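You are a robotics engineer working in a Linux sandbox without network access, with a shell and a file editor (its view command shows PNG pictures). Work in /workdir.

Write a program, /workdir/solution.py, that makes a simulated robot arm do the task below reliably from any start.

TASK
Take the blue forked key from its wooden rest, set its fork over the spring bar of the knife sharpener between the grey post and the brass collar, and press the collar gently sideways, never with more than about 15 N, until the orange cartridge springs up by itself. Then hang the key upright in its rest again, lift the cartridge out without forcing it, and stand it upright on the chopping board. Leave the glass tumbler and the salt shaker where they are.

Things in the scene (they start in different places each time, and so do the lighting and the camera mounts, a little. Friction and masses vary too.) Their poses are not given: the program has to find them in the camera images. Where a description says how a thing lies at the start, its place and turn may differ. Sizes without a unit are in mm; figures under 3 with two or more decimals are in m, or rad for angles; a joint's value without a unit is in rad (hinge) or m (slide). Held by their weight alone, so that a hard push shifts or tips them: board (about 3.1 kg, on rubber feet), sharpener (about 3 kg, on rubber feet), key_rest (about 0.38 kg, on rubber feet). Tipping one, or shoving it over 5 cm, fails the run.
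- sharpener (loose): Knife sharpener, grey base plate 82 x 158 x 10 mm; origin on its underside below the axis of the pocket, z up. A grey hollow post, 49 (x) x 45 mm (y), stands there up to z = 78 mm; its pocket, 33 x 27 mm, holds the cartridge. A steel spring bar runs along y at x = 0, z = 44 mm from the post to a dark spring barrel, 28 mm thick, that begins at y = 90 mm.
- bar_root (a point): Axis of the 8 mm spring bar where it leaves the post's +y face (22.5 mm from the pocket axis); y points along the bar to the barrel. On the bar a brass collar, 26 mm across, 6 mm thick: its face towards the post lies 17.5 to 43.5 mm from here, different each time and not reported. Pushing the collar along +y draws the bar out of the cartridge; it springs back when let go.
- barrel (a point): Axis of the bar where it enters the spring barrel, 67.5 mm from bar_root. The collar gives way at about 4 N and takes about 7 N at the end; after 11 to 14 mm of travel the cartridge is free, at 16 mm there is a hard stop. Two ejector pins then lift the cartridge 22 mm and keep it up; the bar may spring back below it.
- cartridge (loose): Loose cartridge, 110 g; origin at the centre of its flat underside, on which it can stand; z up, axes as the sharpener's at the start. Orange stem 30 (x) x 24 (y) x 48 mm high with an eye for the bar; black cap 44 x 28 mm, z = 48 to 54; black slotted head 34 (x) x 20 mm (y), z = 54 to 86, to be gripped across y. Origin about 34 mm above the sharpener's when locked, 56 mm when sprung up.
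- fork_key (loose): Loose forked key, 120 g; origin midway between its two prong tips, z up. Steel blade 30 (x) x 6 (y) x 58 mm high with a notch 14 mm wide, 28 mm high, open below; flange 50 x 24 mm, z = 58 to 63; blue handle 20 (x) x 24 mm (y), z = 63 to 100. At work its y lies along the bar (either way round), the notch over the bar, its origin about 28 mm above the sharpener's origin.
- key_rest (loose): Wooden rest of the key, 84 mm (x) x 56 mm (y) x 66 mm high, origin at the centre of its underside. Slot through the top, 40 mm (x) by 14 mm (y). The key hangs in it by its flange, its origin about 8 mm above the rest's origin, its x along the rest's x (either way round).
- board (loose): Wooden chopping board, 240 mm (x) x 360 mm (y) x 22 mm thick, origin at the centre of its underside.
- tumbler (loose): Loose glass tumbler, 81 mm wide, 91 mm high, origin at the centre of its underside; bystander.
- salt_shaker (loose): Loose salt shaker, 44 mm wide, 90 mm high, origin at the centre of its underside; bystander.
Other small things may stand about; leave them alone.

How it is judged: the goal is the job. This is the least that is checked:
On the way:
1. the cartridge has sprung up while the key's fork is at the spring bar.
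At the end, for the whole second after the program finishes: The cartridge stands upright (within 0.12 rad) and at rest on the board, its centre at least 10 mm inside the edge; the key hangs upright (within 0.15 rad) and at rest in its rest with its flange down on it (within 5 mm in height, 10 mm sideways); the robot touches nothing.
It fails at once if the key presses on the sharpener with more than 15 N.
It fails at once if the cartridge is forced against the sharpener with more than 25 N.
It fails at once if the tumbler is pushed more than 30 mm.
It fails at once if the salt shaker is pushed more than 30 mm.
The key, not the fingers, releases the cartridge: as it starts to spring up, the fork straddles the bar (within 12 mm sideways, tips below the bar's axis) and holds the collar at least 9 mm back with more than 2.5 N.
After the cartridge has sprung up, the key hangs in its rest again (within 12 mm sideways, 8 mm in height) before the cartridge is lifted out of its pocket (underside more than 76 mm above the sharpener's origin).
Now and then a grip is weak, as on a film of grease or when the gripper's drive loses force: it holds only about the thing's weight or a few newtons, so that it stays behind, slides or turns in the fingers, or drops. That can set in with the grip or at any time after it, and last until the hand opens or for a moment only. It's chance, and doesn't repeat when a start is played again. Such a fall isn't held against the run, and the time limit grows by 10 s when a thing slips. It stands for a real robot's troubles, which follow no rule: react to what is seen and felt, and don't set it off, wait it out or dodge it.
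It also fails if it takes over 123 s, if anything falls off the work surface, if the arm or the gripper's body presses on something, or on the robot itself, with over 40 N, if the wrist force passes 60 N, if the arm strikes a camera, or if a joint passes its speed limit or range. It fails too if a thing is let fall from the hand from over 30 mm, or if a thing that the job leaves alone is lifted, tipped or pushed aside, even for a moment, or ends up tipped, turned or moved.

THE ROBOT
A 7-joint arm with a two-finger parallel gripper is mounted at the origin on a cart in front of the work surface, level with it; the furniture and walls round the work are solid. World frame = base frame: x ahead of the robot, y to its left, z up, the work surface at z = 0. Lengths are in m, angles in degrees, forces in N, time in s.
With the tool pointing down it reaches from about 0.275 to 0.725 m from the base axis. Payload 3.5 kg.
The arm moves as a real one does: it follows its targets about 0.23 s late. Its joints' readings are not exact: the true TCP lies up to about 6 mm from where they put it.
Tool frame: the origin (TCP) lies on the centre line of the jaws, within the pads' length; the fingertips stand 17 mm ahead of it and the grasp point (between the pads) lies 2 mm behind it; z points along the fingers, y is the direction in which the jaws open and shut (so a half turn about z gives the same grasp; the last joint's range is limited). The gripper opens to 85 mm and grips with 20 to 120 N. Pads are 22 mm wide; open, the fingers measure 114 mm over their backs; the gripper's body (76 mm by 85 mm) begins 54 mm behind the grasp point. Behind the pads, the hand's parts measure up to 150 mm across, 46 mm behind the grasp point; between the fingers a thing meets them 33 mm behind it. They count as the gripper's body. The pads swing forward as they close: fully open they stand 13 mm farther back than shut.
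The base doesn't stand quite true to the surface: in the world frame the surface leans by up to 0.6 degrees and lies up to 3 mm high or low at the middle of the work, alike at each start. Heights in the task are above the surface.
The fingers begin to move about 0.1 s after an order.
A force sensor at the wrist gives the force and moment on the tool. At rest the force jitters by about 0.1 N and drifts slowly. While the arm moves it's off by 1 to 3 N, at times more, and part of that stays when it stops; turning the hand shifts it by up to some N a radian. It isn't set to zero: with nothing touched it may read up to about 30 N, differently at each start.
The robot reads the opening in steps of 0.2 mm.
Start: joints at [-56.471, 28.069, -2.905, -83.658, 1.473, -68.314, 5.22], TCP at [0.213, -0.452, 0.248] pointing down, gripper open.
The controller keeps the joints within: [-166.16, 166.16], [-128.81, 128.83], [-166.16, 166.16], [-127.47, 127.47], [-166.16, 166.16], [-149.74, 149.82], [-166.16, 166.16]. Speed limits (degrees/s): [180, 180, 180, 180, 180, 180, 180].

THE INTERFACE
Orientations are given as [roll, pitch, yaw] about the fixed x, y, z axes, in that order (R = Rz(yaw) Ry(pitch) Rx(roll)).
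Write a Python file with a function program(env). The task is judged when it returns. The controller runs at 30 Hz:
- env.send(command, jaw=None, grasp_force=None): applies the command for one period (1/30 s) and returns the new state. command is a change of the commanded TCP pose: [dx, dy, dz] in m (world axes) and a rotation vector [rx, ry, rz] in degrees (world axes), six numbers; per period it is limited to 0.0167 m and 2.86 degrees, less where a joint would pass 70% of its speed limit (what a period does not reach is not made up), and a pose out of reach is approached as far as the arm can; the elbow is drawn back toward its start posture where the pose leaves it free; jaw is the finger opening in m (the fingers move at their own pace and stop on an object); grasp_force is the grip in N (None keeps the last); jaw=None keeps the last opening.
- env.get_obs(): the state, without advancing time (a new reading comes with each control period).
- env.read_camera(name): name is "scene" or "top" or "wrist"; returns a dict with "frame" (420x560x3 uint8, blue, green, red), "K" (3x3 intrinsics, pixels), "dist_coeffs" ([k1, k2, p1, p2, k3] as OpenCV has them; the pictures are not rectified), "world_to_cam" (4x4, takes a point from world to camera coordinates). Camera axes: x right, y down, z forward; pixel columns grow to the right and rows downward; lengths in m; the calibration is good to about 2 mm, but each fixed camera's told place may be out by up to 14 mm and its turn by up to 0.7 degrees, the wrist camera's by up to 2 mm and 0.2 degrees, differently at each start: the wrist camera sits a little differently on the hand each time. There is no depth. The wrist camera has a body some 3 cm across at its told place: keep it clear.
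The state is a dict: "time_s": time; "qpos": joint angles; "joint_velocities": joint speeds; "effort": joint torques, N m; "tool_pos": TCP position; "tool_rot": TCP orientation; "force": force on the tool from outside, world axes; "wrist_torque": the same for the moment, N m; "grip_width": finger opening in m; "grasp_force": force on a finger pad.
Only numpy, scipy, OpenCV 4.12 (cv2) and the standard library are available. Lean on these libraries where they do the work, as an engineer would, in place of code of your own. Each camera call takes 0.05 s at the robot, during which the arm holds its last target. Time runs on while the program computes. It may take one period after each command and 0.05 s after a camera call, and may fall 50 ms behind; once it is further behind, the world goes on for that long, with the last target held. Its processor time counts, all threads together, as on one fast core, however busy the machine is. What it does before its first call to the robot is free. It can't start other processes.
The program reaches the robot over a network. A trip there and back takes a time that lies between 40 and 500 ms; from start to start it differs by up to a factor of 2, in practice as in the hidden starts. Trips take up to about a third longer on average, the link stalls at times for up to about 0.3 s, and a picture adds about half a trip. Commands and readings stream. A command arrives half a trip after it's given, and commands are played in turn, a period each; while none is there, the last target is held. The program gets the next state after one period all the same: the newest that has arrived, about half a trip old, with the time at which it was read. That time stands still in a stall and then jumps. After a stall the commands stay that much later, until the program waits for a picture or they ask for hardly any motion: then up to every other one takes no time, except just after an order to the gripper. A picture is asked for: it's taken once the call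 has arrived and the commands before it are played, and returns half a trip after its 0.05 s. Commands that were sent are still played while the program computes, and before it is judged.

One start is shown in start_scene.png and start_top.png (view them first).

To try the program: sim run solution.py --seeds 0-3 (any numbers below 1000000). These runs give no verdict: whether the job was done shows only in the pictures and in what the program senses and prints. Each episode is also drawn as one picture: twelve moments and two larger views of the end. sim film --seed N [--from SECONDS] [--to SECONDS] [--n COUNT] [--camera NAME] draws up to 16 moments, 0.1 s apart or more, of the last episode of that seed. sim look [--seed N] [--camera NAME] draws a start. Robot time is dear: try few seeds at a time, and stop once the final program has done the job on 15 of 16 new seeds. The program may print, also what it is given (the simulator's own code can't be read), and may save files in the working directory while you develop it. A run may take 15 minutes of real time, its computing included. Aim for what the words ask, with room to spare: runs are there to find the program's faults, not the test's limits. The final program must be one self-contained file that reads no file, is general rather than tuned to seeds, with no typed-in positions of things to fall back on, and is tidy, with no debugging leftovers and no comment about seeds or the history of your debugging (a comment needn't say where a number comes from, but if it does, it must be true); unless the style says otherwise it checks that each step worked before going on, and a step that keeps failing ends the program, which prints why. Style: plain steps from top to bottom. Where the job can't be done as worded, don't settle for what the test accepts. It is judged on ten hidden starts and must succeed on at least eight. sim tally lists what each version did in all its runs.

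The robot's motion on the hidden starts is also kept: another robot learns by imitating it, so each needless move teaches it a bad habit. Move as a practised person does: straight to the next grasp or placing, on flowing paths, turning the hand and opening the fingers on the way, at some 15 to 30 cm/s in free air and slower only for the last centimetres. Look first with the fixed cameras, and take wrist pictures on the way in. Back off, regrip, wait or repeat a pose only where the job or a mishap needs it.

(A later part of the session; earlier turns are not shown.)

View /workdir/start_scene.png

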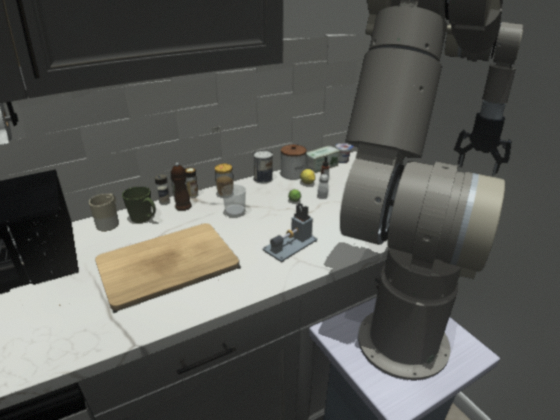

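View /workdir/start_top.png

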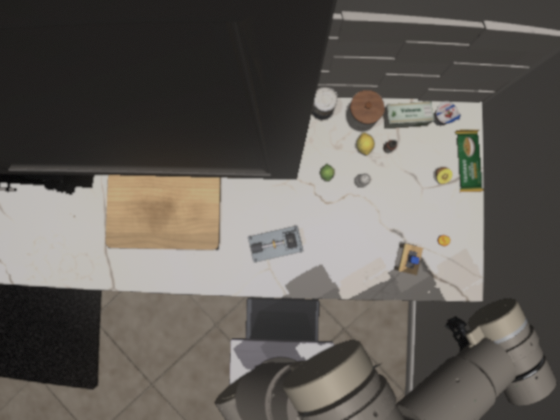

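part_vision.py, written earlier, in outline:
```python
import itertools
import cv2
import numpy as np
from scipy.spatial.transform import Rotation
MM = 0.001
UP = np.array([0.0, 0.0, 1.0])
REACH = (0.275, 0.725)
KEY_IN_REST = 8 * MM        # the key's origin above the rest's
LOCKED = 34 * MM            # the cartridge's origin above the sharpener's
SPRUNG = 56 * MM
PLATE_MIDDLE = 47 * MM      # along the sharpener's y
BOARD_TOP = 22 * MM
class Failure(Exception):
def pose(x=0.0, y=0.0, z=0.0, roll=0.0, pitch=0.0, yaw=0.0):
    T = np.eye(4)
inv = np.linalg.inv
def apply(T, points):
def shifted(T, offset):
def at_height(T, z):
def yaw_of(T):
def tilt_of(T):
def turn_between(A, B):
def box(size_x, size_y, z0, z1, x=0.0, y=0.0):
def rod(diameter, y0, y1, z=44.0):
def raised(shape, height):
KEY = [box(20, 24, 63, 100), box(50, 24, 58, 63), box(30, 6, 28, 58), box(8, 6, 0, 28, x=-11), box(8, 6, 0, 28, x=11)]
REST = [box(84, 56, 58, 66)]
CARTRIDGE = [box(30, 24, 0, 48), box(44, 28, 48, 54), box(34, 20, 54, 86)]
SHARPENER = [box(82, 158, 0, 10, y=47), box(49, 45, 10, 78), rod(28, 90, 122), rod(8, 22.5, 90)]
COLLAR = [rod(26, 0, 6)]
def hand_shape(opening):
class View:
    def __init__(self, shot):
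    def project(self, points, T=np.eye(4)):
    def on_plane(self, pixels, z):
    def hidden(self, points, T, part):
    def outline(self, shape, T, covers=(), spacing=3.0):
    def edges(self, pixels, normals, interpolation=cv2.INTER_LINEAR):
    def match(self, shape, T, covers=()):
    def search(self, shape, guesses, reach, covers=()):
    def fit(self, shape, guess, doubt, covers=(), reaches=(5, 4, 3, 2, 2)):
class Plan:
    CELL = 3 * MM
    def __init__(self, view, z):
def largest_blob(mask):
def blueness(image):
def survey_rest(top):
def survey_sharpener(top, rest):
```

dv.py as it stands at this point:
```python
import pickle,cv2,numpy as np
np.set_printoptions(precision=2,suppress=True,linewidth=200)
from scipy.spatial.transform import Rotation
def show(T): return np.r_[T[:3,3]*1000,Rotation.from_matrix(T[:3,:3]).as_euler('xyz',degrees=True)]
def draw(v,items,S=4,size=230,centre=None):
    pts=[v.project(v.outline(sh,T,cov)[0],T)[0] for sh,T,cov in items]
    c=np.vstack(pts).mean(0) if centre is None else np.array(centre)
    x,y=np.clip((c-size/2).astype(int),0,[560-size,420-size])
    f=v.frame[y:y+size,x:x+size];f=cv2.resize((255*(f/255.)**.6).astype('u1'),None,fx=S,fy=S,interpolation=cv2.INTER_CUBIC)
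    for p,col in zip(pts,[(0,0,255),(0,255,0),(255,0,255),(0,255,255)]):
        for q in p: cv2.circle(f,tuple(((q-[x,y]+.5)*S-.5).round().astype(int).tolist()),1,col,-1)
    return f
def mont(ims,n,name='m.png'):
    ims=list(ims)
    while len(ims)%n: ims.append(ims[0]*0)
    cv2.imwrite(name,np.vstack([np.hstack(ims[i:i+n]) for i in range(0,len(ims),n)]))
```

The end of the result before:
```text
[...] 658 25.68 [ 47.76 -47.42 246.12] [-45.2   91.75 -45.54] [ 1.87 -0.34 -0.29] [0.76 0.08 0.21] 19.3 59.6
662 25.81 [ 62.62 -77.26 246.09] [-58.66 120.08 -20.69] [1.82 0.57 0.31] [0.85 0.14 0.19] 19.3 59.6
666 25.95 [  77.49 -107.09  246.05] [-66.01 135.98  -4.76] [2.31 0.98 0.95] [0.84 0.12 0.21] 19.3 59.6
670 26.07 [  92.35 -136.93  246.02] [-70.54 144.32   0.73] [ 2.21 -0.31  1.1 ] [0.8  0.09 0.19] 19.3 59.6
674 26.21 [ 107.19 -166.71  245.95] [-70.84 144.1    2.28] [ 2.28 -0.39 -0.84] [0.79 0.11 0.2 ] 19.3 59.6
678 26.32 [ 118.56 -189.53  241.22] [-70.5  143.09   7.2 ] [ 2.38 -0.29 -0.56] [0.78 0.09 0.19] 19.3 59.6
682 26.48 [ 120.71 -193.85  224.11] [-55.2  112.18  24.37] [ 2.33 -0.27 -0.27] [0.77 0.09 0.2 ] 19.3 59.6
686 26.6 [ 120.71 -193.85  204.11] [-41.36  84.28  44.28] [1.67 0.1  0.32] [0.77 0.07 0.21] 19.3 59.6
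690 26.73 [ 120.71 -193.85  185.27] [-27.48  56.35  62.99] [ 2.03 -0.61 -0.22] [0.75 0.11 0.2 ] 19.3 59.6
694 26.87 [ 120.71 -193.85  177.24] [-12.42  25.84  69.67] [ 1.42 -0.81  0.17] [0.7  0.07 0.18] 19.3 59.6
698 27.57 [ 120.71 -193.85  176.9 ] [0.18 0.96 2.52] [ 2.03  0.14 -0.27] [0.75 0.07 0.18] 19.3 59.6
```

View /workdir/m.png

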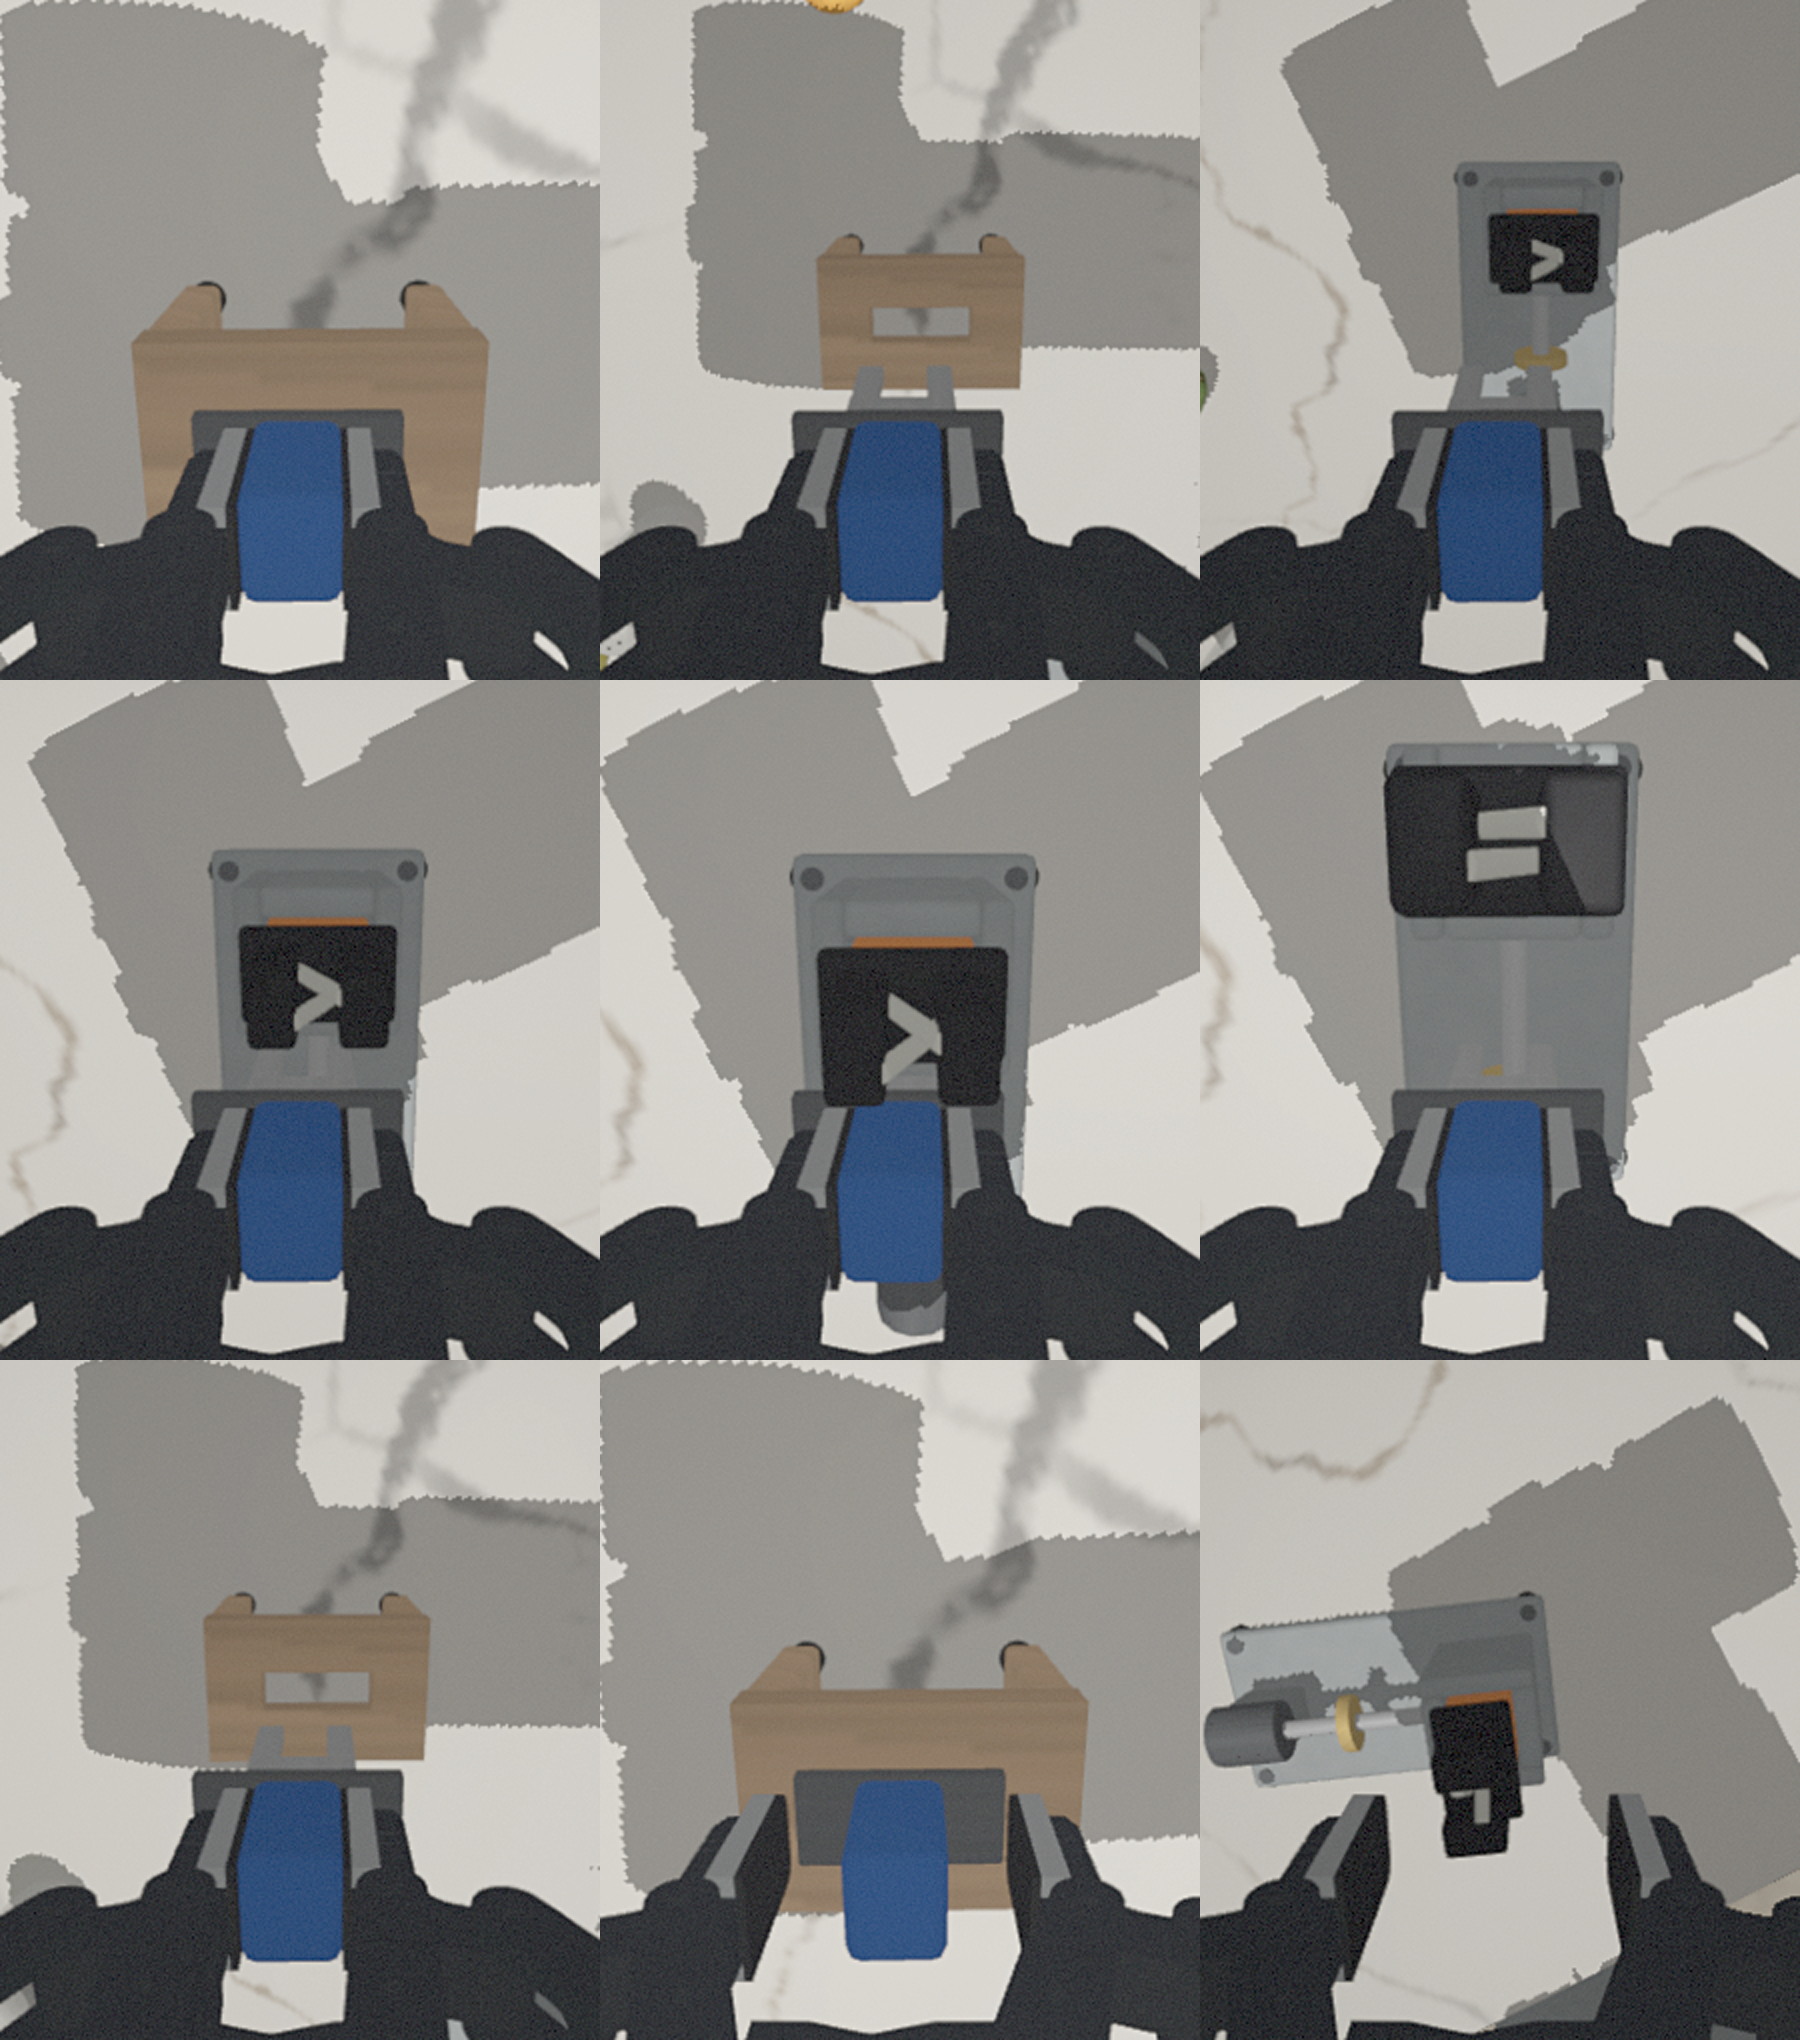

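```bash
cd /workdir; cat > t.py <<'E'
from part_vision import *
from dv import *
log,pics=pickle.load(open('data/run0.pkl','rb'))
p0=np.array([.2129,-.4524,.2483]);S=pose(.47269,-.1218,.00027,yaw=-25.21)
tool=lambda o:pose(*o['tool_pos'],*o['tool_rot'])
for i in list(range(440,610,8))+list(range(580,598))+list(range(730,790,6)):
    c,o,j=log[i];print(i,(o['tool_pos']-c-p0)@S[:3,:3]*1000,apply(inv(S)@tool(o),[0,0,.068])*1000,o['tool_rot'],o['qpos'],(o['force']-log[354][1]['force'])@S[:3,:3])
M=inv(tool(log[0][1]))@inv(pics[0][1]['world_to_cam'])
G=pose(z=.084,roll=180,yaw=-90);ims=[]
for n,c,o,k in pics[3:10]:
    v=View(c);T=v.camera@inv(M);cov=[(hand_shape(.02)[:2],T)]
    K,q=v.fit(KEY,T@inv(G),(3,3,3,3,.3,1),cov);print('key',show(inv(T@inv(G))@K),q)
    its=[(KEY,K,cov)]
    if 300<k<620 or k==pics[5][3]:
        cov=cov+[(KEY,K)]
        Cc=[v.fit(CARTRIDGE,v.search(CARTRIDGE,[S@pose(z=z)],8,cov),(3,3,6,1,1,3),cov+[(SHARPENER,S)]) for z in(LOCKED,SPRUNG)]
        for C,q in Cc:print('   cart',show(inv(S)@C),q)
        C=max(Cc,key=lambda c:c[1])[0]
        s,q=v.fit(SHARPENER,S,(4,4,4,.3,.3,2),cov+[(CARTRIDGE,C)]);print('   sharp',show(inv(S)@s),q, 'key in sharp',show(inv(s)@K))
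        its+=[(SHARPENER,s,cov+[(CARTRIDGE,C)]),(CARTRIDGE,C,cov+[(SHARPENER,S)])]
    ims.append(draw(v,its,S=3,size=290,centre=(260,200)))
mont([ims[i] for i in(1,2,4,5)],2)
E
python3 t.py
```

View /workdir/m.png

```text
440 [-0.28 -4.02 -0.23] [ 1.3  46.38 45.99] [ 179.91   -0.39 -115.22] [  0.1   38.45  -4.09 -92.75   2.93 -49.15 110.18] [-2.67 -1.23 -0.33]
448 [-0.28 -4.   -0.23] [ 1.29 48.54 46.  ] [ 179.91   -0.39 -115.22] [  0.33  38.51  -4.09 -92.62   2.93 -49.21 110.42] [-2.38 -1.2  -0.51]
456 [-0.28 -4.13 -0.22] [ 1.29 50.54 46.  ] [ 179.91   -0.39 -115.23] [  0.54  38.57  -4.09 -92.5    2.94 -49.27 110.64] [-2.54 -1.32 -0.11]
464 [-0.31 -4.06 -0.23] [ 1.24 51.47 46.  ] [ 179.89   -0.45 -115.29] [  0.69  38.63  -4.12 -92.4    2.9  -49.35 110.86] [-1.86 -4.93 -0.49]
472 [-0.32 -2.96 -0.22] [ 1.23 53.33 46.  ] [ 179.89   -0.45 -115.31] [  0.89  38.69  -4.12 -92.28   2.9  -49.42 111.08] [-1.56 -5.41 -0.71]
480 [-0.32 -2.72 -0.22] [ 1.23 54.37 46.01] [ 179.89   -0.46 -115.31] [  1.    38.72  -4.12 -92.22   2.9  -49.45 111.2 ] [-1.63 -5.46 -0.83]
488 [-0.32 -2.77 -0.22] [ 1.22 55.11 46.  ] [ 179.89   -0.46 -115.32] [  1.08  38.75  -4.12 -92.17   2.9  -49.48 111.29] [-1.49 -5.35 -0.66]
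496 [-0.32 -2.85 -0.22] [ 1.22 55.83 46.01] [ 179.89   -0.46 -115.33] [  1.16  38.77  -4.12 -92.12   2.9  -49.51 111.37] [-1.62 -5.64 -0.61]
504 [-0.33 -2.93 -0.22] [ 1.22 56.55 46.01] [ 179.89   -0.46 -115.33] [  1.23  38.79  -4.12 -92.07   2.9  -49.53 111.46] [-1.34 -5.76 -0.53]
512 [-0.33 -3.01 -0.22] [ 1.21 57.27 46.01] [ 179.88   -0.47 -115.34] [  1.31  38.82  -4.12 -92.03   2.89 -49.56 111.55] [-1.41 -5.92 -0.68]
520 [-0.34 -3.1  -0.21] [ 1.21 57.97 46.01] [ 179.88   -0.47 -115.35] [  1.38  38.84  -4.13 -91.98   2.89 -49.58 111.63] [-1.25 -5.95 -0.96]
528 [-0.34 -3.2  -0.21] [ 1.2  58.67 46.02] [ 179.88   -0.47 -115.37] [  1.46  38.86  -4.13 -91.94   2.89 -49.61 111.72] [-1.3  -6.25 -0.96]
536 [-0.34 -3.3  -0.21] [ 1.2  59.37 46.02] [ 179.88   -0.47 -115.38] [  1.53  38.88  -4.13 -91.89   2.89 -49.63 111.81] [-1.33 -6.27 -0.96]
544 [-0.35 -3.35 -0.2 ] [ 1.19 60.12 46.02] [ 179.88   -0.48 -115.39] [  1.61  38.91  -4.13 -91.84   2.89 -49.66 111.9 ] [-1.34 -6.24 -1.06]
552 [-0.35 -3.45 -0.2 ] [ 1.19 60.81 46.03] [ 179.88   -0.48 -115.41] [  1.68  38.93  -4.13 -91.8    2.89 -49.68 112.  ] [-1.37 -6.06 -1.4 ]
560 [-0.36 -3.61 -0.2 ] [ 1.18 61.44 46.03] [ 179.88   -0.48 -115.42] [  1.75  38.95  -4.13 -91.75   2.89 -49.71 112.08] [-1.32 -6.41 -1.2 ]
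568 [-0.36 -4.03 -0.19] [ 1.18 61.83 46.03] [ 179.88   -0.48 -115.43] [  1.79  38.96  -4.13 -91.73   2.89 -49.72 112.13] [-1.32 -6.49 -1.5 ]
576 [-0.37 -3.84 -0.19] [ 1.17 62.64 46.04] [ 179.88   -0.48 -115.45] [  1.87  38.99  -4.13 -91.67   2.89 -49.75 112.23] [-1.18 -6.49 -1.5 ]
584 [-0.37 -3.35 -0.18] [ 1.17 63.14 46.05] [ 179.88   -0.49 -115.47] [  1.93  39.01  -4.13 -91.64   2.89 -49.77 112.31] [-1.14 -6.76 -1.73]
592 [-0.38 -2.65 -0.17] [ 1.16 63.84 46.06] [ 179.88   -0.48 -115.48] [  2.    39.02  -4.13 -91.6    2.89 -49.79 112.39] [-1.18 -6.45 -1.57]
600 [-0.38 -1.25 -0.16] [ 1.16 63.92 46.06] [ 179.88   -0.48 -115.49] [  2.    39.03  -4.13 -91.59   2.89 -49.79 112.4 ] [-1.2  -6.39 -1.65]
608 [-0.38  6.43 -0.17] [ 1.16 63.92 46.06] [ 179.88   -0.48 -115.49] [  2.    39.03  -4.13 -91.59   2.89 -49.79 112.4 ] [-1.2  -6.56 -1.67]
580 [-0.37 -3.61 -0.19] [ 1.17 62.88 46.04] [ 179.88   -0.49 -115.46] [  1.9   39.    -4.13 -91.66   2.89 -49.76 112.27] [-1.09 -6.73 -1.61]
581 [-0.37 -3.58 -0.19] [ 1.17 62.92 46.04] [ 179.88   -0.49 -115.46] [  1.9   39.    -4.13 -91.66   2.89 -49.76 112.28] [-0.91 -6.57 -1.65]
582 [-0.37 -3.5  -0.19] [ 1.17 62.99 46.04] [ 179.88   -0.49 -115.46] [  1.91  39.    -4.13 -91.65   2.89 -49.76 112.29] [-1.01 -6.76 -1.57]
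583 [-0.37 -3.43 -0.18] [ 1.17 63.06 46.04] [ 179.88   -0.49 -115.47] [  1.92  39.    -4.13 -91.65   2.89 -49.77 112.3 ] [-0.98 -6.79 -1.84]
584 [-0.37 -3.35 -0.18] [ 1.17 63.14 46.05] [ 179.88   -0.49 -115.47] [  1.93  39.01  -4.13 -91.64   2.89 -49.77 112.31] [-1.14 -6.76 -1.73]
585 [-0.37 -3.24 -0.18] [ 1.17 63.25 46.05] [ 179.88   -0.49 -115.47] [  1.94  39.01  -4.13 -91.63   2.89 -49.77 112.32] [-0.97 -6.57 -1.79]
586 [-0.37 -3.14 -0.18] [ 1.16 63.35 46.05] [ 179.88   -0.49 -115.48] [  1.95  39.01  -4.13 -91.63   2.89 -49.78 112.34] [-1.03 -6.6  -1.77]
587 [-0.37 -2.94 -0.18] [ 1.17 63.56 46.05] [ 179.88   -0.48 -115.48] [  1.96  39.02  -4.12 -91.62   2.89 -49.78 112.35] [-1.34 -5.83 -1.23]
588 [-0.37 -2.79 -0.17] [ 1.17 63.71 46.06] [ 179.88   -0.47 -115.47] [  1.97  39.02  -4.12 -91.61   2.89 -49.78 112.36] [-1.38 -5.82 -1.45]
589 [-0.38 -2.7  -0.17] [ 1.16 63.8  46.06] [ 179.88   -0.48 -115.47] [  1.99  39.02  -4.12 -91.61   2.89 -49.78 112.37] [-1.19 -6.17 -1.58]
590 [-0.38 -2.67 -0.16] [ 1.16 63.83 46.06] [ 179.88   -0.48 -115.47] [  1.99  39.02  -4.12 -91.6    2.89 -49.79 112.37] [-1.17 -6.31 -1.65]
591 [-0.38 -2.7  -0.17] [ 1.16 63.8  46.06] [ 179.88   -0.48 -115.48] [  1.99  39.02  -4.13 -91.6    2.89 -49.79 112.38] [-1.19 -6.52 -1.49]
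592 [-0.38 -2.65 -0.17] [ 1.16 63.84 46.06] [ 179.88   -0.48 -115.48] [  2.    39.02  -4.13 -91.6    2.89 -49.79 112.39] [-1.18 -6.45 -1.57]
593 [-0.38 -2.62 -0.17] [ 1.16 63.88 46.06] [ 179.88   -0.48 -115.48] [  2.    39.03  -4.13 -91.6    2.89 -49.79 112.39] [-1.1  -6.46 -1.53]
594 [-0.38 -2.59 -0.17] [ 1.16 63.91 46.06] [ 179.88   -0.48 -115.48] [  2.    39.03  -4.13 -91.6    2.89 -49.79 112.39] [-1.02 -6.42 -1.54]
595 [-0.38 -2.58 -0.17] [ 1.16 63.92 46.06] [ 179.88   -0.48 -115.49] [  2.    39.03  -4.13 -91.59   2.89 -49.79 112.4 ] [-1.15 -6.43 -1.59]
596 [-0.38 -2.56 -0.17] [ 1.16 63.92 46.06] [ 179.88   -0.48 -115.49] [  2.    39.03  -4.13 -91.59   2.89 -49.79 112.4 ] [-1.14 -6.41 -1.66]
597 [-0.38 -2.47 -0.16] [ 1.16 63.92 46.06] [ 179.88   -0.48 -115.49] [  2.    39.03  -4.13 -91.59   2.89 -49.79 112.4 ] [-1.1  -6.5  -1.59]
730 [-0.24 -0.5  50.49] [ 120.36 -194.83   85.98] [ 179.9    -0.4  -113.17] [-30.95  45.63   2.9  -68.44  -2.71 -66.06  85.35] [ 1.71 -0.32  0.19]
736 [-0.11  0.06 28.36] [ 120.49 -194.19   59.54] [ 179.9    -0.34 -113.14] [-30.95  47.31   2.9  -70.09  -2.79 -62.73  85.44] [ 1.96  0.11 -0.3 ]
742 [ 0.92  0.05 26.56] [ 121.73 -194.22   53.92] [-179.92   -0.36 -113.14] [-30.95  47.68   2.9  -70.42  -2.82 -61.84  85.47] [2.16 0.14 0.2 ]
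748 [-0.4   0.08 12.14] [ 120.14 -194.17   38.5 ] [ 179.86   -0.34 -113.14] [-30.95  48.78   2.87 -71.2   -2.89 -60.2   85.54] [ 2.28 -0.18 -0.51]
754 [ 0.03 -0.07  7.19] [ 120.68 -194.38   33.56] [ 179.94   -0.38 -113.14] [-30.94  49.13   2.87 -71.46  -2.96 -59.5   85.59] [ 2.23  0.04 -0.22]
760 [-0.07 -0.29  2.86] [ 120.59 -194.65   29.23] [ 179.94   -0.42 -113.15] [-30.94  49.43   2.87 -71.71  -3.04 -58.95  85.65] [ 2.25  0.1  -0.79]
766 [-0.1  -0.06  0.66] [ 120.54 -194.42   27.02] [ 179.93   -0.43 -113.12] [-30.94  49.57   2.92 -71.84  -3.12 -58.69  85.7 ] [ 2.23  0.24 -0.28]
772 [0.09 0.41 0.19] [ 120.75 -193.92   26.55] [ 179.94   -0.4  -113.09] [-30.98  49.58   3.04 -71.89  -3.18 -58.63  85.74] [ 2.21 -0.12 -0.2 ]
778 [-0.05  0.08 -0.05] [ 120.58 -194.24   26.31] [ 179.92   -0.39 -113.12] [-31.05  49.58   3.1  -71.92  -3.23 -58.62  85.78] [ 2.02 -0.06  0.58]
784 [-0.13  0.   -9.14] [ 120.48 -194.3    26.06] [ 179.91   -0.38 -113.14] [-31.18  49.53   3.32 -72.03  -3.41 -58.59  85.89] [2.35 0.04 1.36]
key [ 0.55  7.41  4.29  5.96 -0.17  0.35] 0.7242984771728516
key [ 0.84  1.98  2.59  1.91 -0.33  0.51] 0.603785514831543
key [ 0.78  1.92  2.75  1.89 -0.29  0.56] 0.556142270565033
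   cart [-0.58 -0.38 33.01 -0.22 -0.96 -0.27] 0.602475106716156
   cart [-2.86 -3.86 47.32 -0.38  0.61  0.25] 0.4473471939563751
   sharp [ 0.15 -0.   -0.7   0.17 -0.06  0.18] 0.5898483991622925 key in sharp [ 11.91  30.97 148.16   1.4   -0.32   0.08]
key [ 0.78  4.71 -2.67  0.97 -0.35  0.3 ] 0.6019688248634338
key [ 0.68 -0.28  2.49  0.35 -0.19  0.09] 0.3682888448238373
   cart [-1.07 -0.46 33.96  0.01 -1.05 -0.18] 0.6855117678642273
   cart [ 1.97 -0.32 53.68 -0.14 -1.9   0.38] 0.23159727454185486
   sharp [-0.38 -0.33  0.12 -0.23  1.68  0.1 ] 0.7291158437728882 key in sharp [ 1.32 28.24 32.63  0.2  -1.77 -0.08]
key [ 0.8   4.93 -1.24  1.84 -0.34  0.15] 0.5981321930885315
   cart [ 3.13  0.95 25.41  0.77  0.08  0.12] 0.48457860946655273
   cart [-1.64 -2.58 55.73 -1.07 -1.01  0.06] 0.464209645986557
   sharp [-0.86 -0.46 -1.85  1.15 -0.31 -0.17] 0.6453052759170532 key in sharp [ 2.79 69.77 29.22  0.21  0.1   0.04]
key [ 0.82  1.5   3.43  2.09 -0.31  0.26] 0.652052640914917
```

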